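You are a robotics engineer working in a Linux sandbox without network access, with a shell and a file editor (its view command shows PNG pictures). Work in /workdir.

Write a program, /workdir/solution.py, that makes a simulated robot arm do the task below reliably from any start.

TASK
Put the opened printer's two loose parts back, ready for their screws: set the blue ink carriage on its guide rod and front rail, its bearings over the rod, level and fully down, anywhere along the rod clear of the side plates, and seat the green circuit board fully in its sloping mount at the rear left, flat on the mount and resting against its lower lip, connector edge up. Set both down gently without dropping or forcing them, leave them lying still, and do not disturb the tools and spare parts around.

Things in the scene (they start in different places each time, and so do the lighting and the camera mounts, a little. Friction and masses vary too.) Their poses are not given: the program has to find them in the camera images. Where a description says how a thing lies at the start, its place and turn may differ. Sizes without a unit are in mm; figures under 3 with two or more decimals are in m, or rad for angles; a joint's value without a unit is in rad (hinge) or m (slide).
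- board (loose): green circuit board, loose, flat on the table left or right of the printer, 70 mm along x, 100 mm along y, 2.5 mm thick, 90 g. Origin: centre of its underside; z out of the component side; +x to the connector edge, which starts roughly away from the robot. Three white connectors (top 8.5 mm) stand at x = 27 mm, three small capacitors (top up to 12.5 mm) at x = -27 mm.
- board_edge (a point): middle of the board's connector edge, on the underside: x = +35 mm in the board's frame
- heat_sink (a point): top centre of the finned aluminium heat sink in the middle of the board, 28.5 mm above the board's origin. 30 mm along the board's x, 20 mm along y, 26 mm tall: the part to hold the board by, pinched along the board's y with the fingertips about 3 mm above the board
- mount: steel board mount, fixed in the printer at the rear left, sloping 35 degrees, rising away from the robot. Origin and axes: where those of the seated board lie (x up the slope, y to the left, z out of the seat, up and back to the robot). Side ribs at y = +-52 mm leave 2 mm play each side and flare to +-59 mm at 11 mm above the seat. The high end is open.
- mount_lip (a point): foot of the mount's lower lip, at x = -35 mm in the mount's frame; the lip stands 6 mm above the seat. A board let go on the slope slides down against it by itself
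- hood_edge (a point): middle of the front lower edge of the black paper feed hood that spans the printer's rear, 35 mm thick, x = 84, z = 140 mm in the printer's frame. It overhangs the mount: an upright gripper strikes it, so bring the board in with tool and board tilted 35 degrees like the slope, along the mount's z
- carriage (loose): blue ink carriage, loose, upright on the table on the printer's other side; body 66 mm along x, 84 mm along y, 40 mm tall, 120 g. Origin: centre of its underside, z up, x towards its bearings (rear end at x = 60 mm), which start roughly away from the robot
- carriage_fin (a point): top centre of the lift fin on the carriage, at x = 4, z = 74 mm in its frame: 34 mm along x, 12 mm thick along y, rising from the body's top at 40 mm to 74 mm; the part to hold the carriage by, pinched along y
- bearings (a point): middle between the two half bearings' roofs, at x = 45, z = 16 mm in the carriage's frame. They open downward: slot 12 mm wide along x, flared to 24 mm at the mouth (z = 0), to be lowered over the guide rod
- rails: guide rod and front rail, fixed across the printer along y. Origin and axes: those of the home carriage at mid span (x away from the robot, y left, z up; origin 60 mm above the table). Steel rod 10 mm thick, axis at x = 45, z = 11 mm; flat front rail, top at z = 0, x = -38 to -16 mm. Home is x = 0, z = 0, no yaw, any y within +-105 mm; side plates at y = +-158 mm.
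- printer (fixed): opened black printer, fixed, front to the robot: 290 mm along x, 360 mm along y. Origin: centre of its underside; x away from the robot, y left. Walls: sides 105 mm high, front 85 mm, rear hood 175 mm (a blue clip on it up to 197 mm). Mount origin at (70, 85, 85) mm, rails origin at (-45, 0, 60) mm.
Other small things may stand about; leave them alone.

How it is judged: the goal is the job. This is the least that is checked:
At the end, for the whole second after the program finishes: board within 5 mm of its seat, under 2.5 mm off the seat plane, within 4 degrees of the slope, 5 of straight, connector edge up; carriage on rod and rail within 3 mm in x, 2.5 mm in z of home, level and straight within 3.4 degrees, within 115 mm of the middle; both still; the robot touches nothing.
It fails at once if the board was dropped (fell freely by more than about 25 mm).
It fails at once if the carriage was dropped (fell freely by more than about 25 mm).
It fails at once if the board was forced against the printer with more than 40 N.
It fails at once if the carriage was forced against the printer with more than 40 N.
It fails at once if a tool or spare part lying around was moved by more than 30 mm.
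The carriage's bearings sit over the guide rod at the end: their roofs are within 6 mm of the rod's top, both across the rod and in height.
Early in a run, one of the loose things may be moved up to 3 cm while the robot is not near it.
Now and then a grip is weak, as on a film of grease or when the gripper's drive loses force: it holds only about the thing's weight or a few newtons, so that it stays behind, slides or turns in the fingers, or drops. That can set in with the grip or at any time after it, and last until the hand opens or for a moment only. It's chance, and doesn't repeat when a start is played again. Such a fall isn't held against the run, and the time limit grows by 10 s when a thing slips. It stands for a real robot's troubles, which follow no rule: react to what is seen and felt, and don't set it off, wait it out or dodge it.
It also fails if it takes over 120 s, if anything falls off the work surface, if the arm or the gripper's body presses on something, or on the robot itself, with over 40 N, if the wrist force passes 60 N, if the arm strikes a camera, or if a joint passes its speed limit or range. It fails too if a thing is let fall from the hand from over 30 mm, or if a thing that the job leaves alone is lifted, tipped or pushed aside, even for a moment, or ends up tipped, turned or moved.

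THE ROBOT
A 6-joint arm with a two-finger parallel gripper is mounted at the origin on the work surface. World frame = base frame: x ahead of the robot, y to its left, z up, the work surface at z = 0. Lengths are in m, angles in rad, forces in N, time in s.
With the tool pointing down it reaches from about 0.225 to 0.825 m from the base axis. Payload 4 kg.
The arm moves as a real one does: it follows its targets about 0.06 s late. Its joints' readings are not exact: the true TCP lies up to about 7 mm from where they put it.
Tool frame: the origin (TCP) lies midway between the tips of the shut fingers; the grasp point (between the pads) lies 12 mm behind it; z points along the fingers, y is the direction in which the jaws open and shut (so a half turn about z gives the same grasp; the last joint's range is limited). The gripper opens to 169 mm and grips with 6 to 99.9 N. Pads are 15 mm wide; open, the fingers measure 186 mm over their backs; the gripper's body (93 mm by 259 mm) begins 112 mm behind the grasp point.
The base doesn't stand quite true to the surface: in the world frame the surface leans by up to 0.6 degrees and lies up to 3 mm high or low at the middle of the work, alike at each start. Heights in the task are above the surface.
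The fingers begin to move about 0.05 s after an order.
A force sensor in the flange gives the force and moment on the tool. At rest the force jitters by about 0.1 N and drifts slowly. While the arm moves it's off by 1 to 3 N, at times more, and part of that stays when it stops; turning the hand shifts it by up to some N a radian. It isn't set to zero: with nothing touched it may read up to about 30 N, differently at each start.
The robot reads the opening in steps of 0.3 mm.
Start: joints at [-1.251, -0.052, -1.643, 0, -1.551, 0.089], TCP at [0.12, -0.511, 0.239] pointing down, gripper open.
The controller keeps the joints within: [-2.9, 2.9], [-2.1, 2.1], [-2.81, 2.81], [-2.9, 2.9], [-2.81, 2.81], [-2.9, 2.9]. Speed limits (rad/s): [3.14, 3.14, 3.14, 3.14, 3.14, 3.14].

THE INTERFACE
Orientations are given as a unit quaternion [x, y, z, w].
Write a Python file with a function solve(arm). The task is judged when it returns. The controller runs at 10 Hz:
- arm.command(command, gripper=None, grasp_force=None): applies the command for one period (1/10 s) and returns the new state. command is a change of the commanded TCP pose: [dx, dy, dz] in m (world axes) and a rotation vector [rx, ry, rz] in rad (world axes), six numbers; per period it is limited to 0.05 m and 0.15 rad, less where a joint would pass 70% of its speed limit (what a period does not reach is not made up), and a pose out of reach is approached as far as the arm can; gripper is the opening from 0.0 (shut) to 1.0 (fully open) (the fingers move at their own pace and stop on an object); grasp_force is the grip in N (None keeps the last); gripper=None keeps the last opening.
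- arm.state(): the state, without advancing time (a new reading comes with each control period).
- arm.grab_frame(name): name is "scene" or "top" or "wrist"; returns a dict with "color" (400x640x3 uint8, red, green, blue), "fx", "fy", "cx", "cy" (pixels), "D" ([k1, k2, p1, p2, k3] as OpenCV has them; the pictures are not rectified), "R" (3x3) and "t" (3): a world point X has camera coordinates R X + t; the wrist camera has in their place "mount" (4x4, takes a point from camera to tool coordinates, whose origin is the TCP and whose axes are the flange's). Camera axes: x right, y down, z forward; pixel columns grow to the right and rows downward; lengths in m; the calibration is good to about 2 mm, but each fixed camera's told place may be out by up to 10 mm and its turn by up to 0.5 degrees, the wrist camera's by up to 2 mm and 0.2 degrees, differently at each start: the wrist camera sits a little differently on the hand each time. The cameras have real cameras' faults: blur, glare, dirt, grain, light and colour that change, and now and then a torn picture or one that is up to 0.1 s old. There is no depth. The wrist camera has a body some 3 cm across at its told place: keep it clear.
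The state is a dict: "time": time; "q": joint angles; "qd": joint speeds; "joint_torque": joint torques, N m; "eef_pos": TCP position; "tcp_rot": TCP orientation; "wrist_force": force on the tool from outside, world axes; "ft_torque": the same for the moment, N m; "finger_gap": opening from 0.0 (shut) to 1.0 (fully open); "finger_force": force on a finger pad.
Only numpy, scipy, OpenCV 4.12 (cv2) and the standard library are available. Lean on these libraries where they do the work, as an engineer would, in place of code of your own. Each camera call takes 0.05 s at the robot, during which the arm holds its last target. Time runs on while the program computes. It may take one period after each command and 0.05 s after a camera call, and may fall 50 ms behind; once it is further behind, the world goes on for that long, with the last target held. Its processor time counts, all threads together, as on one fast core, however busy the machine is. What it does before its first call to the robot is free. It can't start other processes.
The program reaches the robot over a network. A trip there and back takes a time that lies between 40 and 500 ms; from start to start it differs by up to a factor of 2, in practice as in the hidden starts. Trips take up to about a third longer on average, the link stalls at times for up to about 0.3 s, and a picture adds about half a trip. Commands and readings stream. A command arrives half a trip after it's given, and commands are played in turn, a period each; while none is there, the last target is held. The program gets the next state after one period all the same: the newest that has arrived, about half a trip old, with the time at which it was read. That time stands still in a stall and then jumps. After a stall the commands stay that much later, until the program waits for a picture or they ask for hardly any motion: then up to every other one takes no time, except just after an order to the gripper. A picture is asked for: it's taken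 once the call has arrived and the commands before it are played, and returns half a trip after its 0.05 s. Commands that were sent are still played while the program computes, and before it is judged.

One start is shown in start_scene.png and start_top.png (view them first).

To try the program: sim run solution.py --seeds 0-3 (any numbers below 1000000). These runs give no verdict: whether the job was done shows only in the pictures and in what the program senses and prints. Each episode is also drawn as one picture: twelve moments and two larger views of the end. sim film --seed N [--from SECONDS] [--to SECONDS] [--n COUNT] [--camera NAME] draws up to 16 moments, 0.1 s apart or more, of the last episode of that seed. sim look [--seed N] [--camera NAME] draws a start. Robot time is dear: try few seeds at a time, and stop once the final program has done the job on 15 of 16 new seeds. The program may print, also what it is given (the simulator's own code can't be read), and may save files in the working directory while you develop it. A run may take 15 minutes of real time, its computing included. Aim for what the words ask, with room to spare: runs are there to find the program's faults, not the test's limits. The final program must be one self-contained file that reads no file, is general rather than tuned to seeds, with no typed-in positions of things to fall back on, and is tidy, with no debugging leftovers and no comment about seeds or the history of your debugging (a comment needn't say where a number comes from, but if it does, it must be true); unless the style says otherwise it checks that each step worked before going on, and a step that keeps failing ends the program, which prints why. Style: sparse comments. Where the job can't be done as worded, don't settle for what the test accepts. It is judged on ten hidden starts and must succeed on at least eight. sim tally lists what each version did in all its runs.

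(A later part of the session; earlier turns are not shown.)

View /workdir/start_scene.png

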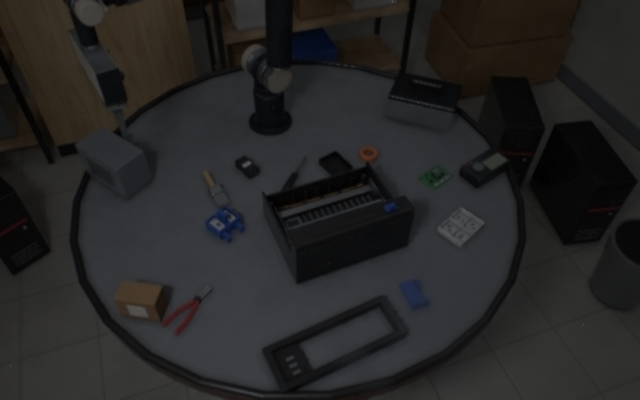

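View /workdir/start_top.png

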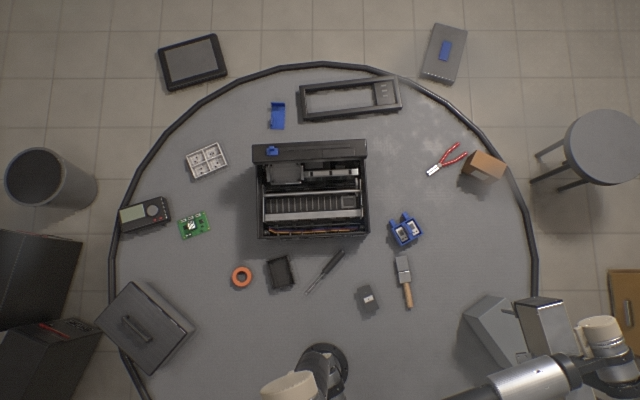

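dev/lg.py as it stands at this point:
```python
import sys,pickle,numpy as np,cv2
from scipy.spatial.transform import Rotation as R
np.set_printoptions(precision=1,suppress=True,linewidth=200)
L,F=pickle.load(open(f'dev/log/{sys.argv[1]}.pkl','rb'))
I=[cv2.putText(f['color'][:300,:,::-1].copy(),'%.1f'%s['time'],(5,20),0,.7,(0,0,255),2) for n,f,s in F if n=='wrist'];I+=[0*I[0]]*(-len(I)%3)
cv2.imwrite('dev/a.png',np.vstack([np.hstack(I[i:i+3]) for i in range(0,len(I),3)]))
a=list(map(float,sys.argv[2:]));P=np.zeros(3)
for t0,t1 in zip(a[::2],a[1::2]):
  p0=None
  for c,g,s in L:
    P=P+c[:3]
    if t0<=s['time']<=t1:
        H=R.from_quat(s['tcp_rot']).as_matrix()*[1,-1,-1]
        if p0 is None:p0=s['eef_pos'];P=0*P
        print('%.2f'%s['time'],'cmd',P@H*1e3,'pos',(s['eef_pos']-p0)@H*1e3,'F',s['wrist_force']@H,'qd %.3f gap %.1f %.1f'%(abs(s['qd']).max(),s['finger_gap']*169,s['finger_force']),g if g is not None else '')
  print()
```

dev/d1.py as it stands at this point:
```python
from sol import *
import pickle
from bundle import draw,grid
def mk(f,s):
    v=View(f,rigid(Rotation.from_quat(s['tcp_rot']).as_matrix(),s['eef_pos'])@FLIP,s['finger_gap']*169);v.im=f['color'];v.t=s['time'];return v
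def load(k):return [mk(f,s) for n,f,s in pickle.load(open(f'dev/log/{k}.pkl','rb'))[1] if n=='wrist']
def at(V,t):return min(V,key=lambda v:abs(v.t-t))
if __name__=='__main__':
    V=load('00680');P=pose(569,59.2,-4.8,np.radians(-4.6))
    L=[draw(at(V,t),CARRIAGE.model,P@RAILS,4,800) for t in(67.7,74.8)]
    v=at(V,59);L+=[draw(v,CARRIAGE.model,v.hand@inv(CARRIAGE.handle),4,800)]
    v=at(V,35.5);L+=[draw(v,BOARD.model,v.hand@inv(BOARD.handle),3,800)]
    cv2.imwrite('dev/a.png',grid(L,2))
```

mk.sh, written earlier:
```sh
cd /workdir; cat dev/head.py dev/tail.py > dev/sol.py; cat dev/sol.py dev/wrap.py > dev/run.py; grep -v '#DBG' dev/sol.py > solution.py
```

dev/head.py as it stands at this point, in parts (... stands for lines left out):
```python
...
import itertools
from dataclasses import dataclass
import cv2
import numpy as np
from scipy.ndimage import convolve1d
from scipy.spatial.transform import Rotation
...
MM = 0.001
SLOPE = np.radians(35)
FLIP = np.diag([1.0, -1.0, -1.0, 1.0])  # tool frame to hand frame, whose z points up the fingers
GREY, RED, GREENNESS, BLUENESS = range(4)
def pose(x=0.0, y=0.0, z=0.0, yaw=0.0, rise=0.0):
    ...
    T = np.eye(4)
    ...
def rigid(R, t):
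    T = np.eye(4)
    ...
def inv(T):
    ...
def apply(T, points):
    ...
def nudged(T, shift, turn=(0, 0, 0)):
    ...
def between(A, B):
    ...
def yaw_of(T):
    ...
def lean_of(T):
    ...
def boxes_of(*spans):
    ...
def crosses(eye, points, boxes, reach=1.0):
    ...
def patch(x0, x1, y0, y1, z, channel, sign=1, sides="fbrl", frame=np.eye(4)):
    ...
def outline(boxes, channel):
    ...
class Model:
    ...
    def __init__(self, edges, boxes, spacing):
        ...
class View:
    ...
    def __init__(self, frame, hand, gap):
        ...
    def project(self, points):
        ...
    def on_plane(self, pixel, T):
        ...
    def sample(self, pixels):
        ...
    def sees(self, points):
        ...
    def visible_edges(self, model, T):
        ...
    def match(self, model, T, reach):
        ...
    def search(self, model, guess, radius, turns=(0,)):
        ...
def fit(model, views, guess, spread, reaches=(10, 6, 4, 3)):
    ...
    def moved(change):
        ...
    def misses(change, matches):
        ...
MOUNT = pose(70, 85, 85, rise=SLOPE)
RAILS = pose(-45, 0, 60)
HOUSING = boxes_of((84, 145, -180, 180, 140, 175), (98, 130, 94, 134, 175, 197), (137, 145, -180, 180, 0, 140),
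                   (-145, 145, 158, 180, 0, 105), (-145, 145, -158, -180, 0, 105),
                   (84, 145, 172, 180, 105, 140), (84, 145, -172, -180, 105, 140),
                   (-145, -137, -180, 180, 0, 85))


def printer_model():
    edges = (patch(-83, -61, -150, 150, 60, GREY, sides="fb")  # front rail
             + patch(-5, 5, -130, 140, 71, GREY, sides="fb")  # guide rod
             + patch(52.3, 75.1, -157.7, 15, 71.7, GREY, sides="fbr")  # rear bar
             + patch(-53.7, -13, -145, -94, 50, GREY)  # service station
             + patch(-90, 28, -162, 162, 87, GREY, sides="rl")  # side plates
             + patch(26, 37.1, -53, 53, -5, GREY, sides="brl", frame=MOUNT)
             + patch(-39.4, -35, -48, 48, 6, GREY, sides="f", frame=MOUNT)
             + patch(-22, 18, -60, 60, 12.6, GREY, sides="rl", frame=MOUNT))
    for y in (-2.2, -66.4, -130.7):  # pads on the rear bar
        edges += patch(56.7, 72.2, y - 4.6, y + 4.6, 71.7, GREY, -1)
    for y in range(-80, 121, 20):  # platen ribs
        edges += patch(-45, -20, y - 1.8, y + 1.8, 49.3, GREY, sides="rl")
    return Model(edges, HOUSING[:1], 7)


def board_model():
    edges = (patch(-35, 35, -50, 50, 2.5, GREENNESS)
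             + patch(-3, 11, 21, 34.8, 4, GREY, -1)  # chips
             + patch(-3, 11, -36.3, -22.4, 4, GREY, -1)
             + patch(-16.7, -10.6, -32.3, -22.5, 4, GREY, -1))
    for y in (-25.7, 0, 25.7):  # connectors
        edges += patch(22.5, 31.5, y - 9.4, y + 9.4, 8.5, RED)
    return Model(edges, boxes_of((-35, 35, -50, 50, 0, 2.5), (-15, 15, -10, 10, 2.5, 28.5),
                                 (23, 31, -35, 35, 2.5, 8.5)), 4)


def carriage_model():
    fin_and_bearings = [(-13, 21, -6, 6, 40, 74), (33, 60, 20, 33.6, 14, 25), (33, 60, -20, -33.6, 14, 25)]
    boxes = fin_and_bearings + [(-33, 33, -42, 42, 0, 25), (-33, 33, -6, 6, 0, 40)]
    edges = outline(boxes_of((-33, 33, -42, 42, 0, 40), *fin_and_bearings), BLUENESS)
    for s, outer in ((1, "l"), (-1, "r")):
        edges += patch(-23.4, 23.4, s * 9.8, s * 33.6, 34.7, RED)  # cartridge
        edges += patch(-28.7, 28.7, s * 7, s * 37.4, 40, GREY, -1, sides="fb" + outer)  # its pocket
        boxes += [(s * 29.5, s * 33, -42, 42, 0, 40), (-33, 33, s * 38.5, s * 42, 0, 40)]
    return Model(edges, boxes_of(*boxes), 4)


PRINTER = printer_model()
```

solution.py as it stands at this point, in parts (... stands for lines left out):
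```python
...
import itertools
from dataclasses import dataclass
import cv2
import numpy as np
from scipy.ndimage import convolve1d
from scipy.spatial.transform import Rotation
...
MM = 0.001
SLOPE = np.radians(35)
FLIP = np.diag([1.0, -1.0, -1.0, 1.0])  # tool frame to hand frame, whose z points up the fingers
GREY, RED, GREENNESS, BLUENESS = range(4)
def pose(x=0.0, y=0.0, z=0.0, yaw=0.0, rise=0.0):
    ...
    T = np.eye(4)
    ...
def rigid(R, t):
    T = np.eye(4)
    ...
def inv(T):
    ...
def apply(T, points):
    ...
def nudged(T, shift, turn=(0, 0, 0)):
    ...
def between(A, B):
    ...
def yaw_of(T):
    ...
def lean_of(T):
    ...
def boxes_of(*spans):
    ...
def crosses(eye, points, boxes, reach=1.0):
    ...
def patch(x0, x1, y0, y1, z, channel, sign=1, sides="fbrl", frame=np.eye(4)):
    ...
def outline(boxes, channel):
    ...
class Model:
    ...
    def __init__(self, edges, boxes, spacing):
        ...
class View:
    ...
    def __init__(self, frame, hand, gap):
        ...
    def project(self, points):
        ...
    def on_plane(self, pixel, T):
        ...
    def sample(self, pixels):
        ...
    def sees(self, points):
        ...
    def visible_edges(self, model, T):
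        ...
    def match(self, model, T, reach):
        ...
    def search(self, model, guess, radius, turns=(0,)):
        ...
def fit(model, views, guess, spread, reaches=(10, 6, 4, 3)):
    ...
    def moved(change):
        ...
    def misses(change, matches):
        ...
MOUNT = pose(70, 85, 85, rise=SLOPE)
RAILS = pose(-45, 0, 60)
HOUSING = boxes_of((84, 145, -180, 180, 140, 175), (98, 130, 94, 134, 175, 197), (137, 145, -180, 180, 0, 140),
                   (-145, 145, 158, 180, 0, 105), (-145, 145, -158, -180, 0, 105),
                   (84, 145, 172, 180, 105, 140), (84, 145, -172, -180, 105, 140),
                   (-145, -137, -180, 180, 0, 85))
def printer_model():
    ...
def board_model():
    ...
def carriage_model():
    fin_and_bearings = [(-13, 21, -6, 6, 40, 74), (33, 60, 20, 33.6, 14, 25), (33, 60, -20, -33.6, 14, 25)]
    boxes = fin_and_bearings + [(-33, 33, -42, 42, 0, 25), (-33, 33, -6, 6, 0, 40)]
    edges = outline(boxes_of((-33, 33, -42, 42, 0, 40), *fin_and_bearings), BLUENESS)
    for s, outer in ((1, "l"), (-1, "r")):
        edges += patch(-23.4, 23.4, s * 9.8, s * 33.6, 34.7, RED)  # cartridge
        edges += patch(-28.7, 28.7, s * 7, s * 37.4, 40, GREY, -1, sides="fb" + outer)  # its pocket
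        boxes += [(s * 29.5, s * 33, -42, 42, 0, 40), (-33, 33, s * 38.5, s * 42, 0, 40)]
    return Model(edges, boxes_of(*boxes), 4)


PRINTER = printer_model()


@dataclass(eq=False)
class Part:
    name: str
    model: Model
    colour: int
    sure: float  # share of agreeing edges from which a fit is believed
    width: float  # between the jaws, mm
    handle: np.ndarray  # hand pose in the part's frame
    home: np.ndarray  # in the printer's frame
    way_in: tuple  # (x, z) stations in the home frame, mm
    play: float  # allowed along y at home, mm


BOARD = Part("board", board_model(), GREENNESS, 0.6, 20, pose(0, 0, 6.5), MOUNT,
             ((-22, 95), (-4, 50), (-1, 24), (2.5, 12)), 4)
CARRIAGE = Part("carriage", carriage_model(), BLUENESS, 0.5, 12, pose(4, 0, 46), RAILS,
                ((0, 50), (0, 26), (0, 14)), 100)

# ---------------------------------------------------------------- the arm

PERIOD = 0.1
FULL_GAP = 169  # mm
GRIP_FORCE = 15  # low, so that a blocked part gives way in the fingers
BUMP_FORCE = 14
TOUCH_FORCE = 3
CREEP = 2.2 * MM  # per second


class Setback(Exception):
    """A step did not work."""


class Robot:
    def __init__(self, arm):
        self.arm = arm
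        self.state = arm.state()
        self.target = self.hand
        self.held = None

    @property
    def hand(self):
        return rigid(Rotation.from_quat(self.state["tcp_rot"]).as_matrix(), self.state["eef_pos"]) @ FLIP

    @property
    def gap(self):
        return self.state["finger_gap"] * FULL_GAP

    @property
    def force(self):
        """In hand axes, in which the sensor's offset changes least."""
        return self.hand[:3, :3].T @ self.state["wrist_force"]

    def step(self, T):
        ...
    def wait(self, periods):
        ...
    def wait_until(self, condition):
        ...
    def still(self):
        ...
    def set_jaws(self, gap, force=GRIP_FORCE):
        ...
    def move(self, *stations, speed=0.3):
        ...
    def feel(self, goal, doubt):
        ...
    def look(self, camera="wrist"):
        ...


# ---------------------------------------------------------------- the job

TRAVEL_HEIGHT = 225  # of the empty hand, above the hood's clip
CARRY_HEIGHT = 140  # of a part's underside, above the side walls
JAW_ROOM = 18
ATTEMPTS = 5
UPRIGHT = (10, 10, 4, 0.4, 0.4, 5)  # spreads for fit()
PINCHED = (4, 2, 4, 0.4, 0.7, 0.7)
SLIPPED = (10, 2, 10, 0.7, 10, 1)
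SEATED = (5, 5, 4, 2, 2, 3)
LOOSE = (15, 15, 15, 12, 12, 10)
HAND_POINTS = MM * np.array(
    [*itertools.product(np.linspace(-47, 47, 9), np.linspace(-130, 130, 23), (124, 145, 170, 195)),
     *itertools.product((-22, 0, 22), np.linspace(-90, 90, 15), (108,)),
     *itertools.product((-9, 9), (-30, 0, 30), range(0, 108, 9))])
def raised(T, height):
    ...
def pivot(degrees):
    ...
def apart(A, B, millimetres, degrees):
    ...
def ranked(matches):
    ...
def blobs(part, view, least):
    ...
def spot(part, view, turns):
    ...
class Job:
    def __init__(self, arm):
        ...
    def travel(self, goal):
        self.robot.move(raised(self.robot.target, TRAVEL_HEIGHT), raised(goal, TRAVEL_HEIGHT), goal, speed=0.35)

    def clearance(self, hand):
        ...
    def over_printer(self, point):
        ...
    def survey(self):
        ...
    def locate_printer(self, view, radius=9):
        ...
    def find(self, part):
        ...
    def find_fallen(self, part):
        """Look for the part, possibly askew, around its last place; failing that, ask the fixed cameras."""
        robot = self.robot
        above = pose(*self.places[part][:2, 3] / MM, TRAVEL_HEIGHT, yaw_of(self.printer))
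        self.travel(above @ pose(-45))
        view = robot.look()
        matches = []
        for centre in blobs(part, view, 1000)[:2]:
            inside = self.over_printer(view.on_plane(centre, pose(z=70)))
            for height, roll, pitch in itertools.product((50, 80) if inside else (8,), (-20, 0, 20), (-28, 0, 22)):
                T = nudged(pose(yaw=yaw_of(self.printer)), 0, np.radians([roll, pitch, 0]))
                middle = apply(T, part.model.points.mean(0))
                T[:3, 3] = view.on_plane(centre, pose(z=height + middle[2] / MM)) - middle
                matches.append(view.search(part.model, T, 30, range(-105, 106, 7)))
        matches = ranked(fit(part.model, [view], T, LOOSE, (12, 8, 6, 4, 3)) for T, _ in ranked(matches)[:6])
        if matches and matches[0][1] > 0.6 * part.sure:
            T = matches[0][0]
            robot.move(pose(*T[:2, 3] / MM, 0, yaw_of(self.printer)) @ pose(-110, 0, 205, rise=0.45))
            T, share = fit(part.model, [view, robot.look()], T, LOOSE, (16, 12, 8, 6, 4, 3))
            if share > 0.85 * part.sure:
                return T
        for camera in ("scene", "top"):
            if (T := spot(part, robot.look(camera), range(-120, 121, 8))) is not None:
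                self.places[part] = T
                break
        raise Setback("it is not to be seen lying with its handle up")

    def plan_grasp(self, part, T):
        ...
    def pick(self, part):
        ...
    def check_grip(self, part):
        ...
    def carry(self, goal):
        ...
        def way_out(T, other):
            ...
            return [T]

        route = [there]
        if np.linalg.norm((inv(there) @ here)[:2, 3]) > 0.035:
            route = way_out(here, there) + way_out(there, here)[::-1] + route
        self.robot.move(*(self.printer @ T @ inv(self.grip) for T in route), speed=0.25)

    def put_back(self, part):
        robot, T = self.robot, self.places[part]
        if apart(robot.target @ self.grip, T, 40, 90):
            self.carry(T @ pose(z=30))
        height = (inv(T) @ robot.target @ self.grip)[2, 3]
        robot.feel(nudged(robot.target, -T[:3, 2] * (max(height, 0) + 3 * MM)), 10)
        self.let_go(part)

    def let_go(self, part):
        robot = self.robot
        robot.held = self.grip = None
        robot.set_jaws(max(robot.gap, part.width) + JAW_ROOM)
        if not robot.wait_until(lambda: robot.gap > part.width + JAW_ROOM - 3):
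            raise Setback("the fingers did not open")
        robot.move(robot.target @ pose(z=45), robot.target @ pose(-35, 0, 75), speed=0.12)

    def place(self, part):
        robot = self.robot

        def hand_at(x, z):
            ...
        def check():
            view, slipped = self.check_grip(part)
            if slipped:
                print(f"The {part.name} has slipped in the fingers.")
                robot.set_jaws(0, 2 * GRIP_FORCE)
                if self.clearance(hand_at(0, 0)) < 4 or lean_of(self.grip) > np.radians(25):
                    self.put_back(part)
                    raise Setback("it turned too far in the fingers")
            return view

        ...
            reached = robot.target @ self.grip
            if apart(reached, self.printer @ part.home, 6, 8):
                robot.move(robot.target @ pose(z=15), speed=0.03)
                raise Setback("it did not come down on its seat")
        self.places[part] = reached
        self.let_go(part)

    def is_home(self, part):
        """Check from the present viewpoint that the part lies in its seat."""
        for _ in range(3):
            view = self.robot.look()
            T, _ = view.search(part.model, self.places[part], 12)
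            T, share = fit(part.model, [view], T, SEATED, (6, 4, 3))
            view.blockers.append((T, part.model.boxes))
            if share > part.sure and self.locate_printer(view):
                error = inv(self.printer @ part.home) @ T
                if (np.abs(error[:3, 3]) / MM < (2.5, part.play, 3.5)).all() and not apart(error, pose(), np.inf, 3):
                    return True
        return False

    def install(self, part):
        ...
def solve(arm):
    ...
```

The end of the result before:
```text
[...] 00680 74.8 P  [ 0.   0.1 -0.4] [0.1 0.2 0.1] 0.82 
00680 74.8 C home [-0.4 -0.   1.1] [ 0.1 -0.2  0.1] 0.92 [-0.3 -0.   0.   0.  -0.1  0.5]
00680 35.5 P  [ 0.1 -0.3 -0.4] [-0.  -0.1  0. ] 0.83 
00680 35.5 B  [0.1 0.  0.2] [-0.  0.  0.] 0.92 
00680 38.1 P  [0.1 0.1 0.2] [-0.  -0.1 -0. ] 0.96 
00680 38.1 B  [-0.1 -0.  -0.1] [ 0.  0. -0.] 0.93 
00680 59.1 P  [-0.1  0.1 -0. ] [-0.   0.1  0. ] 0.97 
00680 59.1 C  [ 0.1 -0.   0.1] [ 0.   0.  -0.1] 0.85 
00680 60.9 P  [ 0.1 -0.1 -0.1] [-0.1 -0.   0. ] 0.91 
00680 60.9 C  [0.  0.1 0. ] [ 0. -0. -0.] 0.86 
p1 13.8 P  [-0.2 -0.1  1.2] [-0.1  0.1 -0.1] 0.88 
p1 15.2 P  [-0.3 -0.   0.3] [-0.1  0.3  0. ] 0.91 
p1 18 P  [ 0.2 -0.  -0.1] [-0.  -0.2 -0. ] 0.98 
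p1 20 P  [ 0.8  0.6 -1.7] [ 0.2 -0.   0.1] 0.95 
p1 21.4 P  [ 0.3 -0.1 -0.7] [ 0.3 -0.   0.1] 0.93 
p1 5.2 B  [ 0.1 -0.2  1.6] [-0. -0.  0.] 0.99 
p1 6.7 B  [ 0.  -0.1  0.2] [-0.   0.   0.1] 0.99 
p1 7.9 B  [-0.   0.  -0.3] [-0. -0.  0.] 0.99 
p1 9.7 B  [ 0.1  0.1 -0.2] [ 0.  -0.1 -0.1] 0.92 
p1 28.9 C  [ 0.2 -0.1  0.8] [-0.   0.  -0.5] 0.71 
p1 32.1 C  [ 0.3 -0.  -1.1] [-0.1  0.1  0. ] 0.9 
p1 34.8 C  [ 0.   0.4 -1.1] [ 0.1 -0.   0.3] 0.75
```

```bash
cd /workdir; python3 - <<'E'
s=open('dev/head.py').read()
a=s.index("def printer_model")
s=s[:a]+'''def printer_model():
    edges = (patch(-83, -61, -150, 150, 60, GREY, sides="fb")  # front rail
             + patch(-5, 5, -130, 140, 71, GREY, sides="fb")  # guide rod
             + patch(52.4, 74.7, -157.1, 15, 71.6, GREY, sides="fbr")  # rear bar
             + patch(-53.1, -13.1, -144.6, -94.4, 48.8, GREY)  # service station
             + patch(-90, 28, -161.6, 161.6, 84.6, GREY, sides="rl")  # side plates
             + patch(26, 36.9, -53.1, 53.1, -7.3, GREY, sides="brl", frame=MOUNT)
             + patch(-39.5, -35, -48, 48, 6, GREY, sides="f", frame=MOUNT)
             + patch(-22, 18, -60.2, 60.2, 10.4, GREY, sides="rl", frame=MOUNT))
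    for y in (-2, -66, -130):  # pads on the rear bar
        edges += patch(55.8, 71.8, y - 5, y + 5, 73.2, GREY, -1)
    for y in np.arange(-4, 7) * 19.93:  # platen ribs
        edges += patch(-45, -20, y - 1.7, y + 1.7, 47.9, GREY, sides="rl")
    return Model(edges, HOUSING[:1], 7)


def board_model():
    edges = (patch(-35, 35, -50, 50, 2.5, GREENNESS)
             + patch(-3, 11, 20.7, 34.5, 4.7, GREY, -1)  # chips
             + patch(-3, 11, -37, -23, 4.7, GREY, -1)
             + patch(-16.8, -10.7, -33, -23, 4.7, GREY, -1))
    for y in (-25.9, 0, 25.9):  # connectors
        edges += patch(22.7, 31.3, y - 9.2, y + 9.2, 8.5, RED)
    return Model(edges, boxes_of((-35, 35, -50, 50, 0, 2.5), (-15, 15, -10, 10, 2.5, 28.5),
                                 (23, 31, -35, 35, 2.5, 8.5)), 4)


def carriage_model():
    boxes = [(-13, 21, -6, 6, 40, 74), (33, 60, 19, 33, 16, 25.4), (33, 60, -19, -33, 16, 25.4)]
    edges = outline(boxes_of((-33, 33, -42, 42, 9, 40), *boxes), BLUENESS)
    boxes += [(-33, 33, -42, 42, 9, 25), (-33, 33, -6, 6, 25, 40)]
    for s, outer in ((1, "l"), (-1, "r")):
        edges += patch(-23, 23, s * 9.8, s * 33.3, 35, RED)  # cartridge
        edges += patch(-3.7, 15.7, s * 14.7, s * 28.2, 35, GREY, -1)  # its label
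        edges += patch(-28.8, 28.8, s * 7, s * 37.6, 40, GREY, -1, sides="fb" + outer)  # its pocket
        boxes += [(s * 29.5, s * 33, -42, 42, 25, 40), (-33, 33, s * 38.5, s * 42, 25, 40)]
    return Model(edges, boxes_of(*boxes), 4)


'''
open('dev/head.py','w').write(s)

s=open('dev/tail.py').read()
def rep(a,b):
    global s
    assert s.count(a)==1,a
    s=s.replace(a,b)
def between(a,b,new):
    global s
    i=s.index(a);j=s.index(b,i);s=s[:i]+new+s[j:]
rep('BOARD = Part("board", board_model(), GREENNESS, 0.6,','PRINTER = printer_model()\nBOARD = Part("board", board_model(), GREENNESS, 0.62,')
rep("BLUENESS, 0.5,","BLUENESS, 0.55,")
between("    @property\n    def force","    def step",'''    @property
    def force(self):
        return np.array(self.state["wrist_force"])

''')
between("    def move(","    def feel",'''    def move(self, *stations, speed=0.25):
        """Pass through the stations; back off if the hand bumps into something."""
        start, rest, trail, strained = self.target, self.force, [self.target] * 3, 0
        for T in smooth_path((start, *stations), speed):
            self.step(T)
            sensor_error = 30 * speed + 12 * np.linalg.norm(between(start, T)[1])
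            strained = strained + 1 if np.linalg.norm(self.force - rest) > BUMP_FORCE + sensor_error else 0
            if strained > (3 if speed > 0.2 else 0):
                for back in smooth_path((T, trail[-3]), 0.3):
                    self.step(back)
                raise Setback("the hand bumped into something")
            if not strained:
                trail.append(self.hand)

''')
rep("class Robot:",'''def smooth_path(stations, speed):
    """One pose per period through the stations, with rounded corners and soft ends."""
    knots = np.array([np.append(T[:3, 3], Rotation.from_matrix(T[:3, :3]).as_euler("ZYX")) for T in stations])
    lengths, angles = np.linalg.norm(np.diff(knots, axis=0).reshape(-1, 2, 3), axis=2).T
    times = np.append(0, np.cumsum(np.maximum(lengths / speed, angles / TURN_RATE) + 1e-6))
    count = int(np.ceil(times[-1] / PERIOD))
    ticks = np.arange(-1, count + 3) * times[-1] / count
    path = np.stack([np.interp(ticks, times, k) for k in knots.T], 1)
    path = convolve1d(path, np.array([1, 2, 2, 2, 1]) / 8, axis=0, mode="nearest")
    return [rigid(Rotation.from_euler("ZYX", knot[3:]).as_matrix(), knot[:3]) for knot in path]


class Robot:''')
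rep("BUMP_FORCE = 14","BUMP_FORCE = 10")
rep("CREEP = 2.2 * MM  # per second","CREEP = 2.2 * MM  # per second\nTURN_RATE = 0.8  # rad/s")
rep("goal, speed=0.35)","goal, speed=0.3)")
rep("ATTEMPTS = 5","ATTEMPTS = 5\nLAST_START = 106  # s; a later attempt could not be finished")
between("    def put_back","    def let_go",'''    def put_back(self, part):
        """Set the held part down where it was picked up."""
        robot, T = self.robot, self.places[part]
        if apart(robot.target @ self.grip, T, 4, 4):
            goal = T @ inv(self.grip)
            for _ in range(6):
                if self.clearance(goal) < 4:
                    goal = goal @ pivot(-6 * np.sign(goal[2, 0]))
            if apart(robot.target, goal, 40, 15):
                self.carry(nudged(goal, T[:3, 2] * 30 * MM) @ self.grip)
            robot.feel(nudged(goal, T[:3, 2] * -4 * MM), 6)
        self.let_go(part)

''')
rep("np.radians(25)","np.radians(18)")
between("    def is_home","def solve",'''    def is_home(self, part, T):
        error = inv(self.printer @ part.home) @ T
        if self.over_printer(T[:3, 3]): show("  FINAL", error)  #DBG
        return (np.abs(error[:3, 3]) / MM < (2.5, part.play, 3)).all() and not apart(error, pose(), np.inf, 3)

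    def check_seat(self, part):
        for _ in range(3):
            view = self.robot.look()
            T, _ = view.search(part.model, self.places[part], 12)
            T, share = fit(part.model, [view], T, SEATED, (6, 4, 3))
            view.blockers.append((T, part.model.boxes))
            if share > part.sure and self.locate_printer(view) and self.is_home(part, T):
                return
            self.robot.move(self.robot.target @ pose(-5, -15, 10), speed=0.1)
        raise Setback("it does not lie in its seat")

    def attempt(self, part):
        if not self.robot.held:
            self.robot.set_jaws(part.width + JAW_ROOM)
            self.places[part] = self.find(part)
            if self.is_home(part, self.places[part]):
                return
            self.pick(part)
        self.place(part)
        self.check_seat(part)

    def install(self, part):
        robot = self.robot
        for _ in range(ATTEMPTS):
            try:
                self.attempt(part)
                print(f"The {part.name} is seated.")
                return
            except Setback as setback:
                reason = setback
                print(f"Setback with the {part.name} at {robot.state['time']:.0f} s: {reason}.")
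            if not robot.held and self.grip is not None:
                self.places[part], self.grip = robot.hand @ self.grip, None
            if robot.state["time"] > LAST_START:
                break
        if robot.held:
            self.put_back(part)
        raise Setback(f"no attempts or time left for the {part.name}; at the last one, {reason}")


''')
rep("""            T, share = fit(part.model, [view, robot.look()], T, LOOSE, (16, 12, 8, 6, 4, 3))
""","""            views = [view, robot.look()]
            T, share = fit(part.model, views, T, LOOSE, (16, 12, 8, 6, 4, 3))
""")
open('dev/tail.py','w').write(s)
E
sh dev/mk.sh; sim run dev/run.py --seeds 5,11,16,0
```

```text
seed 5: ran (57.19 s, 1.93 s of it while the program computed)
  peaks (forces smoothed over 0.04 s; joint_speed as a share of its limit): {'wrist_N': 15.2, 'joint_speed': 0.27}
  printed:
    log 19226
      printer [561.8 -16.6  -1.8] [ 0.   0.1 -2.6] [0.97 5.07]
      find [434.5 316.8  -0.9] [ -0.   -0.  -17.7] [0.98 8.02]
      near [434.3 318.   -0.9] [ -0.    0.1 -17.6] [1.   9.71]
      gap 19.8 15.0
      grip [ 0.3 -0.9  0.3] [ 0.   0.1 -0.2] [ 0.96  0.9  16.71]
      grip [ 0.7 -0.9  1.2] [ 0.   0.  -0.3] [ 0.97  0.97 19.73]
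      printer [562.1 -16.6  -3.2] [ 0.   0.2 -2.5] [ 0.98 19.73]
      grip [ 0.4 -0.9  0.7] [ 0.  -0.1 -0.3] [ 0.98  0.98 22.32]
      TOUCH [2.5 0.  2.2] [0. 0. 0.] [ 1.   26.61]
      printer [562.3 -17.3  -2.7] [-0.1  0.2 -2.6] [ 0.84 29.27]
      FINAL [-0.4  0.4  0.9] [0.  0.9 0.1] []
    The board is seated.
      find [ 370.5 -397.2   -1.8] [  0.    0.1 -29.8] [ 0.98 32.96]
      near [ 370.4 -397.6   -1.6] [  0.    0.2 -29.9] [ 0.99 34.58]
      gap 11.9 15.0
      grip [ 0.  -0.5 -0. ] [-0.   0.5 -0.2] [ 0.87  0.87 41.86]
      grip [ 0.2 -0.7  0.6] [-0.   0.5 -0.2] [ 0.92  0.92 45.52]
      printer [561.7 -16.3  -1.1] [-0.   0.4 -2.5] [ 0.96 45.52]
      grip [ 0.2 -0.7  0.5] [-0.   0.5 -0.2] [ 0.91  0.91 47.27]
      TOUCH [ 0.   0.  -0.1] [-0.  0. -0.] [ 1.   53.02]
      printer [561.5 -16.6  -1.2] [-0.   0.2 -2.5] [ 0.94 55.67]
      FINAL [ 0.6 -0.4  0.5] [ 0.3 -0.4  0. ] []
    The carriage is seated.
seed 11: ran (59.03 s, 2.0 s of it while the program computed)
  peaks (forces smoothed over 0.04 s; joint_speed as a share of its limit): {'wrist_N': 20.31, 'joint_speed': 0.31}
  printed:
    log 66604
      printer [ 516.9 -114.1   -3.1] [ 0.   0.4 -5.4] [0.88 4.78]
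      find [318.5 293.9  -0.7] [ -0.   -0.  -18.9] [1.   8.08]
      near [318.5 294.9  -0.7] [ -0.1   0.  -18.9] [1.  9.8]
      gap 19.8 15.0
      grip [ 0.1 -1.3 -0.1] [-0.   0.1 -0.2] [ 0.98  0.98 17.04]
      grip [ 0.2 -1.2  0.3] [-0.1  0.1 -0.2] [ 0.98  0.98 20.54]
      printer [ 517.8 -114.    -5. ] [ 0.   0.1 -5.3] [ 0.94 20.54]
      grip [ 0.  -1.2  0. ] [-0.1  0.2 -0.2] [ 1.    1.   23.22]
      TOUCH [ 2.5 -0.   0.3] [0. 0. 0.] [ 1.   28.51]
      printer [ 518. -115.   -5.] [-0.   0.1 -5.4] [ 0.95 31.17]
      FINAL [-0.3  0.1  0.1] [ 0.2  1.2 -0.1] []
    The board is seated.
      find [ 387.1 -465.4   -1.7] [ 0.   0.1 -7.6] [ 0.99 35.08]
      near [ 386.5 -466.1   -1.1] [ 0.1  0.1 -7.7] [ 0.97 36.61]
      gap 11.9 15.0
      grip [ 0.5 -1.2  0. ] [ 0.1  0.3 -0.1] [ 0.9   0.91 43.95]
      grip [ 0.6 -1.2  0.1] [ 0.1  0.5 -0. ] [ 0.9   0.9  47.39]
      printer [ 516.7 -114.5   -1.5] [-0.1  0.5 -5.4] [ 0.99 47.39]
      grip [ 0.6 -1.2  0. ] [ 0.1  0.6 -0. ] [ 0.9   0.89 49.18]
      TOUCH [ 0.   0.  -0.3] [ 0.  0. -0.] [ 1.   54.82]
      printer [ 516.8 -114.4   -1.5] [ 0.   0.3 -5.3] [ 0.91 57.48]
      FINAL [ 0.7 -0.6  0.8] [ 0.4 -0.7 -0.1] []
    The carriage is seated.
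seed 16: ran (56.94 s, 2.03 s of it while the program computed)
  peaks (forces smoothed over 0.04 s; joint_speed as a share of its limit): {'wrist_N': 10.39, 'joint_speed': 0.39}
  printed:
    log 49064
      printer [459.  102.6  -0.7] [-0.1  0.3 -1.8] [0.83 4.84]
      find [ 450.3 -346.    -0.2] [ 0.   0.  10.2] [1.   8.18]
      near [ 449.9 -347.    -0.2] [ 0.   0.1 10.2] [1.   9.73]
      gap 19.8 15.0
      grip [ 0.1 -0.  -0. ] [ 0.   0.2 -0.1] [ 0.98  0.98 16.48]
      grip [ 0.5 -0.1  0.9] [ 0.   0.2 -0.1] [ 0.97  0.97 20.42]
      printer [459.8 102.5  -1.2] [-0.1  0.  -1.7] [ 0.85 20.42]
      grip [ 0.4 -0.2  0.8] [ 0.   0.2 -0.2] [ 0.98  0.98 22.82]
      TOUCH [ 2.5 -0.  -4.2] [0. 0. 0.] [ 1.   29.99]
      printer [460.2 102.3  -1.6] [-0.1  0.  -1.8] [ 0.82 32.28]
      FINAL [-0.4 -1.6 -0.3] [0.  0.9 0. ] []
    The board is seated.
      find [510.5 370.8   1. ] [ 0.   0.1 12.5] [ 1.  34.9]
      near [510.5 370.9   1.4] [-0.   0.2 12.5] [ 1.   36.22]
      gap 11.9 15.0
      grip [-5.5 -0.4 -2. ] [-0. 22. -0.] [ 0.93  0.93 43.25]
      grip [-5.4 -0.3 -2. ] [-0.1 22.  -0.1] [ 0.98  0.98 46.49]
      printer [458.7 103.1  -0.7] [-0.1  0.3 -1.8] [ 0.92 46.49]
      grip [-5.3 -0.3 -1.6] [-0.1 21.8 -0.1] [ 0.94  0.94 48.07]
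      TOUCH [0.  0.  1.1] [0. 0. 0.] [ 1.   53.22]
      printer [459.2 102.2  -0.9] [-0.   0.2 -1.7] [ 0.83 55.48]
      FINAL [0.5 0.8 0.9] [0.1 0.  0.1] []
    The carriage is seated.
seed 0: ran (109.42 s, 2.47 s of it while the program computed)
  peaks (forces smoothed over 0.04 s; joint_speed as a share of its limit): {'wrist_N': 8.44, 'joint_speed': 0.46}
  printed:
    log 44578
      printer [610.  -57.3  -1.2] [0.1 0.1 0.1] [0.92 4.7 ]
      find [ 525.  -331.8    1.1] [-0.  -0.  34.5] [1.   7.42]
      near [ 525.  -332.8    1. ] [-0.  -0.  34.4] [0.98 8.95]
      gap 19.8 15.0
      grip [ 1.2 -0.7 -0.7] [0.  0.1 0.4] [ 0.85  0.85 15.88]
      grip [ 0.3 -0.7 -2.5] [ 0.  -0.1  0.4] [ 0.43  0.52 19.07]
      grip other [ 1.5 -0.5  1.8] [ 0.1 -5.4 -0.1] []
      grip [ 0.4 -0.9 -2.2] [ 0.  -0.1  0.1] [ 0.52  0.49 19.84]
      grip [ 0.5 -0.9 -2.3] [ 0.  -0.1  0.1] [ 0.52  0.52 20.59]
    Setback with the board at 31 s: it is not to be seen in the fingers.
      find [ 523.8 -332.6    1. ] [-0.  -0.  34.3] [ 0.99 33.24]
      near [ 524.3 -332.8    0.8] [-0.1 -0.  34.2] [ 0.99 34.63]
      gap 19.8 15.0
      grip [ 0.5 -0.6 -0.9] [0.  0.1 0.3] [ 0.85  0.8  41.68]
      grip [-0.6 -1.1 -2.8] [ 0.1 -0.1  0.1] [ 0.51  0.49 44.87]
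      grip [-0.5 -1.1 -2.4] [ 0.1 -0.1  0.1] [ 0.48  0.48 45.56]
      grip [-0.4 -1.1 -2.5] [ 0.1 -0.1 -0. ] [ 0.47  0.52 46.37]
    Setback with the board at 57 s: it is not to be seen in the fingers.
      find [ 523.5 -332.6    1.2] [-0. -0. 34.] [ 1.   58.52]
      near [ 523.7 -332.8    0.7] [-0.  -0.  33.9] [ 1.   59.91]
      gap 19.8 15.0
      grip [ 0.5 -0.6 -0.8] [0.  0.1 0.3] [ 0.85  0.81 66.88]
      grip [-0.7 -1.  -2.5] [ 0.1 -0.1  0.1] [ 0.51  0.51 70.11]
      grip [-0.4 -1.1 -2. ] [ 0.  -0.1 -0.1] [ 0.48  0.49 70.88]
      grip [-0.4 -1.1 -2. ] [ 0.  -0.1 -0.1] [ 0.48  0.49 71.63]
    Setback with the board at 82 s: it is not to be seen in the fingers.
      find [ 522.9 -332.6    1.4] [-0.  -0.  33.8] [ 1.   84.13]
      near [ 523.1 -332.8    0.8] [-0.  -0.  33.6] [ 0.99 85.55]
      gap 19.8 15.0
      grip [ 0.4 -0.6 -1. ] [0.  0.1 0.4] [ 0.84  0.85 92.9 ]
      grip [-0.6 -1.  -2.9] [ 0.1 -0.1  0.2] [ 0.49  0.49 96.12]
      grip [-0.4 -1.1 -2.6] [ 0.1 -0.1  0.1] [ 0.52  0.51 96.9 ]
      grip [-0.4 -1.1 -2.4] [ 0.1 -0.1  0.1] [ 0.5   0.5  97.67]
    Setback with the board at 108 s: it is not to be seen in the fingers.
    Stopped: no attempts or time left for the board; at the last one, it is not to be seen in the fingers.
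seed 0 drawn, picture: /workdir/pics/film_11_0.png
seed 5 drawn, picture: /workdir/pics/film_11_5.png
seed 11 drawn, picture: /workdir/pics/film_11_11.png
seed 16 drawn, picture: /workdir/pics/film_11_16.png
4 run
```

```bash
cd /workdir; python3 dev/lg.py 49064 26 31 | cut -c1-110; python3 dev/lg.py 66604 27.8 29 54 55.3| cut -c1-110; python3 dev/lg.py 44578; cat > dev/d3.py <<'E'
from d1 import *
V=load('44578');L=[]
for t in(15.9,19.1):
    v=at(V,t);L+=[draw(v,BOARD.model,v.hand@inv(BOARD.handle)@pose(.8,-.7),3,800)]
    c=v.project(v.hand[None,:3,3])[0]*3
    L+=[cv2.getRectSubPix(cv2.cvtColor(cv2.resize(np.clip(v.maps[...,2]*400+60,0,255).astype('u1'),None,fx=3,fy=3),8),(800,800),tuple(c))]
cv2.imwrite('dev/a.png',grid([l[:600] for l in L],2))
E
python3 dev/d3.py
```

View /workdir/dev/a.png

```text
26.02 cmd [0. 0. 0.] pos [0. 0. 0.] F [11.9  2.4  1.2] qd 0.004 gap 19.8 15.0 
26.12 cmd [-0.  -0.  -0.2] pos [-0.  -0.  -0.2] F [11.8  2.6  1.3] qd 0.006 gap 19.8 15.0 
26.21 cmd [-0.  -0.  -0.4] pos [ 0.  -0.  -0.4] F [11.8  2.4  1.2] qd 0.006 gap 19.8 15.0 
26.31 cmd [-0.  -0.  -0.7] pos [-0.  -0.  -0.6] F [11.9  2.3  1.1] qd 0.006 gap 19.8 15.0 
26.43 cmd [-0.  -0.  -0.9] pos [-0.  -0.  -0.9] F [12.   2.3  1.2] qd 0.007 gap 19.8 15.0 
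26.53 cmd [-0.  -0.  -1.1] pos [-0.  -0.  -1.1] F [12.   2.6  1. ] qd 0.009 gap 19.8 15.0 
26.62 cmd [-0.  -0.  -1.3] pos [-0.   0.  -1.3] F [11.7  2.1  1. ] qd 0.006 gap 19.8 15.0 
26.73 cmd [-0.  -0.  -1.5] pos [ 0.  -0.  -1.5] F [11.8  2.4  0.9] qd 0.004 gap 19.8 15.0 
26.81 cmd [-0.  -0.  -1.8] pos [-0.  -0.  -1.7] F [12.4  2.4  1.1] qd 0.009 gap 19.8 15.0 
26.93 cmd [-0. -0. -2.] pos [-0. -0. -2.] F [12.   2.6  0.8] qd 0.006 gap 19.8 15.0 
27.02 cmd [-0.  -0.  -2.2] pos [-0.  -0.  -2.2] F [12.2  2.6  1. ] qd 0.007 gap 19.8 15.0 
27.12 cmd [-0.  -0.  -2.4] pos [-0.1 -0.  -2.4] F [12.4  2.6  1.2] qd 0.006 gap 19.8 15.0 
27.18 cmd [-0.  -0.  -2.6] pos [-0.  -0.  -2.6] F [12.2  2.1  1.1] qd 0.007 gap 19.8 15.0 
27.31 cmd [-0.  -0.  -2.9] pos [-0.  -0.  -2.8] F [11.9  2.4  1. ] qd 0.007 gap 19.8 15.0 
27.43 cmd [-0.  -0.  -3.1] pos [ 0.  -0.  -3.1] F [11.9  2.2  1.4] qd 0.006 gap 19.8 15.0 
27.52 cmd [-0.  -0.  -3.3] pos [ 0.1  0.  -3.2] F [11.7  2.5  3.3] qd 0.009 gap 19.8 15.0 
27.62 cmd [-0.  -0.  -3.5] pos [ 0.2 -0.  -3.4] F [12.1  2.1  3.1] qd 0.005 gap 19.8 15.0 
27.71 cmd [-0.  -0.  -3.7] pos [ 0.4  0.  -3.5] F [12.2  2.   3.7] qd 0.008 gap 19.8 15.0 
27.82 cmd [-0. -0. -4.] pos [ 0.4  0.  -3.7] F [12.3  2.   3.2] qd 0.008 gap 19.8 15.0 
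27.92 cmd [-0.  -0.  -4.2] pos [ 0.3  0.1 -4. ] F [12.5  1.9  3.4] qd 0.007 gap 19.8 15.0 
28.03 cmd [-0.  -0.  -4.4] pos [ 0.3  0.1 -4.3] F [12.3  1.8  3.5] qd 0.010 gap 19.8 15.0 
28.12 cmd [-0.  -0.  -4.6] pos [ 0.2  0.1 -4.5] F [12.6  1.9  3. ] qd 0.005 gap 19.8 15.0 
28.23 cmd [-0.  -0.  -4.8] pos [ 0.2  0.1 -4.8] F [12.5  2.   3.3] qd 0.004 gap 19.8 15.0 
28.33 cmd [-0.  -0.  -5.1] pos [ 0.2  0.1 -5. ] F [12.8  2.   3.5] qd 0.008 gap 19.8 15.0 
28.42 cmd [-0.  -0.  -5.3] pos [ 0.1  0.1 -5.2] F [12.3  1.8  3.1] qd 0.008 gap 19.8 15.0 
28.51 cmd [-0.  -0.  -5.5] pos [ 0.1  0.1 -5.4] F [12.5  2.   3.5] qd 0.005 gap 19.8 15.0 
28.62 cmd [-0.  -0.  -5.7] pos [ 0.1  0.1 -5.7] F [12.1  2.2  3.3] qd 0.006 gap 19.8 15.0 
28.73 cmd [-0.  -0.  -5.9] pos [ 0.1  0.1 -5.9] F [12.3  2.3  3.4] qd 0.006 gap 19.8 15.0 
28.82 cmd [-0.  -0.  -6.2] pos [ 0.1  0.1 -6.1] F [12.4  2.7  3.2] qd 0.007 gap 19.8 15.0 
28.90 cmd [-0.  -0.  -6.4] pos [ 0.   0.  -6.3] F [12.2  2.2  3.3] qd 0.007 gap 19.8 15.0 
29.03 cmd [-0.  -0.  -6.6] pos [ 0.   0.1 -6.6] F [12.5  2.3  3.4] qd 0.006 gap 19.8 15.0 
29.11 cmd [-0.  -0.  -6.8] pos [ 0.   0.1 -6.8] F [12.4  2.4  3.4] qd 0.008 gap 19.8 15.0 
29.23 cmd [-0. -0. -7.] pos [-0.   0.1 -7. ] F [12.9  2.9  3.4] qd 0.005 gap 19.8 15.0 
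29.32 cmd [-0.  -0.  -7.3] pos [-0.1  0.1 -7.3] F [12.4  3.1  3.2] qd 0.006 gap 19.8 15.0 
29.43 cmd [-0.  -0.  -7.5] pos [-0.1  0.  -7.5] F [12.3  3.   3.5] qd 0.005 gap 19.8 15.0 
29.53 cmd [-0.  -0.  -7.7] pos [-0.1  0.  -7.7] F [12.1  2.9  3.4] qd 0.005 gap 19.8 15.0 
29.62 cmd [-0.  -0.  -7.9] pos [-0.1  0.  -7.9] F [12.2  2.8  3.4] qd 0.007 gap 19.8 15.0 
29.72 cmd [-0.  -0.  -8.1] pos [-0.1 -0.  -8.1] F [12.   2.9  6.7] qd 0.005 gap 19.8 16.6 
29.80 cmd [-0.  -0.  -7.2] pos [-0.1 -0.  -8.1] F [11.1  2.5  8.9] qd 0.004 gap 19.8 18.0 
29.92 cmd [-0.  -0.  -7.2] pos [ 0.1 -0.  -8.2] F [10.4  2.2 12.5] qd 0.006 gap 19.8 19.9 
29.99 cmd [-0.  -0.  -7.2] pos [ 0.2 -0.  -8.2] F [10.6  1.7 12.1] qd 0.003 gap 19.8 20.2 
30.12 cmd [-0.  -0.  -7.2] pos [ 0.3 -0.  -8.1] F [11.2  2.1  7.9] qd 0.003 gap 19.8 18.5 0.22485207100591717
30.21 cmd [-0.  -0.  -7.2] pos [ 0.2  0.  -8.1] F [11.1  2.   8. ] qd 0.002 gap 19.8 18.5 
30.31 cmd [-0.  -0.  -7.2] pos [ 0.3  0.1 -8.1] F [13.1  4.4  5. ] qd 0.030 gap 21.8 1.5 
30.43 cmd [-0.  -0.  -7.2] pos [ 0.4  0.1 -8. ] F [12.3  3.1  3.8] qd 0.003 gap 36.2 0.9 
30.51 cmd [-0.  -0.  -5.8] pos [ 0.4  0.1 -8. ] F [12.   3.3  2.8] qd 0.002 gap 37.6 0.4 
30.62 cmd [-0.  -0.  -1.5] pos [ 0.5  0.1 -7.9] F [11.8  2.   2. ] qd 0.004 gap 37.9 0.0 
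30.73 cmd [-0.  -0.   5.6] pos [ 0.7 -0.5 -7.3] F [12.2  2.2  1.8] qd 0.035 gap 37.9 0.0 
30.82 cmd [-0.1 -0.  15.6] pos [ 1.  -1.4 -5. ] F [12.3  1.8  1.6] qd 0.102 gap 37.9 0.0 
30.93 cmd [-1.2 -0.  26.4] pos [ 1.4 -1.4  1.1] F [11.3  1.6  1.6] qd 0.175 gap 37.9 0.0 

27.82 cmd [0. 0. 0.] pos [0. 0. 0.] F [-9.7  5.   0.6] qd 0.005 gap 19.8 15.0 
27.93 cmd [-0.  -0.  -0.2] pos [ 0.   0.  -0.2] F [-9.7  5.1  0.8] qd 0.009 gap 19.8 15.0 
28.04 cmd [-0.  -0.  -0.4] pos [ 0.  -0.  -0.4] F [-10.    4.9   2. ] qd 0.005 gap 19.8 15.0 
28.09 cmd [-0.  -0.  -0.7] pos [ 0.1  0.  -0.5] F [-10.    4.9   3. ] qd 0.006 gap 19.8 15.0 
28.21 cmd [-0.  -0.  -0.9] pos [ 0.2  0.  -0.7] F [-10.3   4.8   4.2] qd 0.006 gap 19.8 15.0 
28.31 cmd [0.  0.  0.4] pos [ 0.2 -0.  -0.8] F [-11.    4.7   7.8] qd 0.004 gap 19.8 15.0 
28.43 cmd [0.  0.  0.4] pos [ 0.2 -0.  -0.8] F [-12.9   4.8  13.7] qd 0.006 gap 19.8 15.0 
28.51 cmd [0.  0.  0.4] pos [ 0.3 -0.  -0.9] F [-14.    5.1  16.1] qd 0.003 gap 19.8 15.0 
28.65 cmd [0.  0.  0.4] pos [ 0.2 -0.  -0.9] F [-15.6   5.3  21.2] qd 0.002 gap 19.8 15.0 0.22485207100591717
28.71 cmd [0.  0.  0.4] pos [ 0.4 -0.  -0.9] F [-13.8   4.9  15.5] qd 0.011 gap 19.8 15.0 
28.82 cmd [0.  0.  0.4] pos [ 0.5  0.  -0.8] F [-10.4   4.9   4.4] qd 0.004 gap 19.8 15.0 
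28.93 cmd [0.  0.  0.4] pos [ 0.5 -0.  -0.8] F [-10.1   4.6   4.3] qd 0.002 gap 19.8 15.0 

54.01 cmd [0. 0. 0.] pos [0. 0. 0.] F [-5.   5.3 -5.8] qd 0.014 gap 11.9 15.0 
54.13 cmd [-0.   0.  -0.2] pos [-0.   0.  -0.3] F [-5.2  5.1 -5.2] qd 0.002 gap 11.9 15.0 
54.14 cmd [-0.   0.  -0.4] pos [-0.   0.  -0.3] F [-5.1  5.2 -5.3] qd 0.004 gap 11.9 15.0 
54.24 cmd [-0.   0.  -0.7] pos [-0.   0.  -0.3] F [-5.1  5.1 -5.3] qd 0.006 gap 11.9 15.0 
54.34 cmd [-0.   0.  -0.9] pos [ 0.1 -0.  -0.3] F [-5.3  5.4 -3.7] qd 0.003 gap 11.9 15.0 
54.52 cmd [-0.   0.  -1.1] pos [ 0.2 -0.1 -0.4] F [-5.9  5.6 -1.1] qd 0.003 gap 11.9 15.0 
54.61 cmd [-0.   0.  -0.2] pos [ 0.2 -0.1 -0.4] F [-6.   5.1  0.8] qd 0.004 gap 11.9 15.0 
54.71 cmd [-0.   0.  -0.2] pos [ 0.3 -0.1 -0.4] F [-6.4  5.4  2.3] qd 0.005 gap 11.9 15.0 
54.83 cmd [-0.   0.  -0.2] pos [ 0.4 -0.2 -0.4] F [-6.8  5.3  3.3] qd 0.004 gap 11.9 15.0 
54.87 cmd [-0.   0.  -0.2] pos [ 0.5 -0.1 -0.4] F [-6.9  5.6  3.7] qd 0.005 gap 11.9 15.0 0.17751479289940827
54.98 cmd [-0.   0.  -0.2] pos [ 0.4 -0.2 -0.5] F [-7.   5.6  4.1] qd 0.002 gap 11.9 15.0 
55.07 cmd [-0.   0.  -0.2] pos [ 0.4 -0.2 -0.4] F [-6.6  5.5  4. ] qd 0.003 gap 11.9 15.0 
55.17 cmd [-0.   0.  -0.2] pos [ 0.4 -0.1 -0.4] F [-6.7  5.7  4.1] qd 0.005 gap 11.9 15.0
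```

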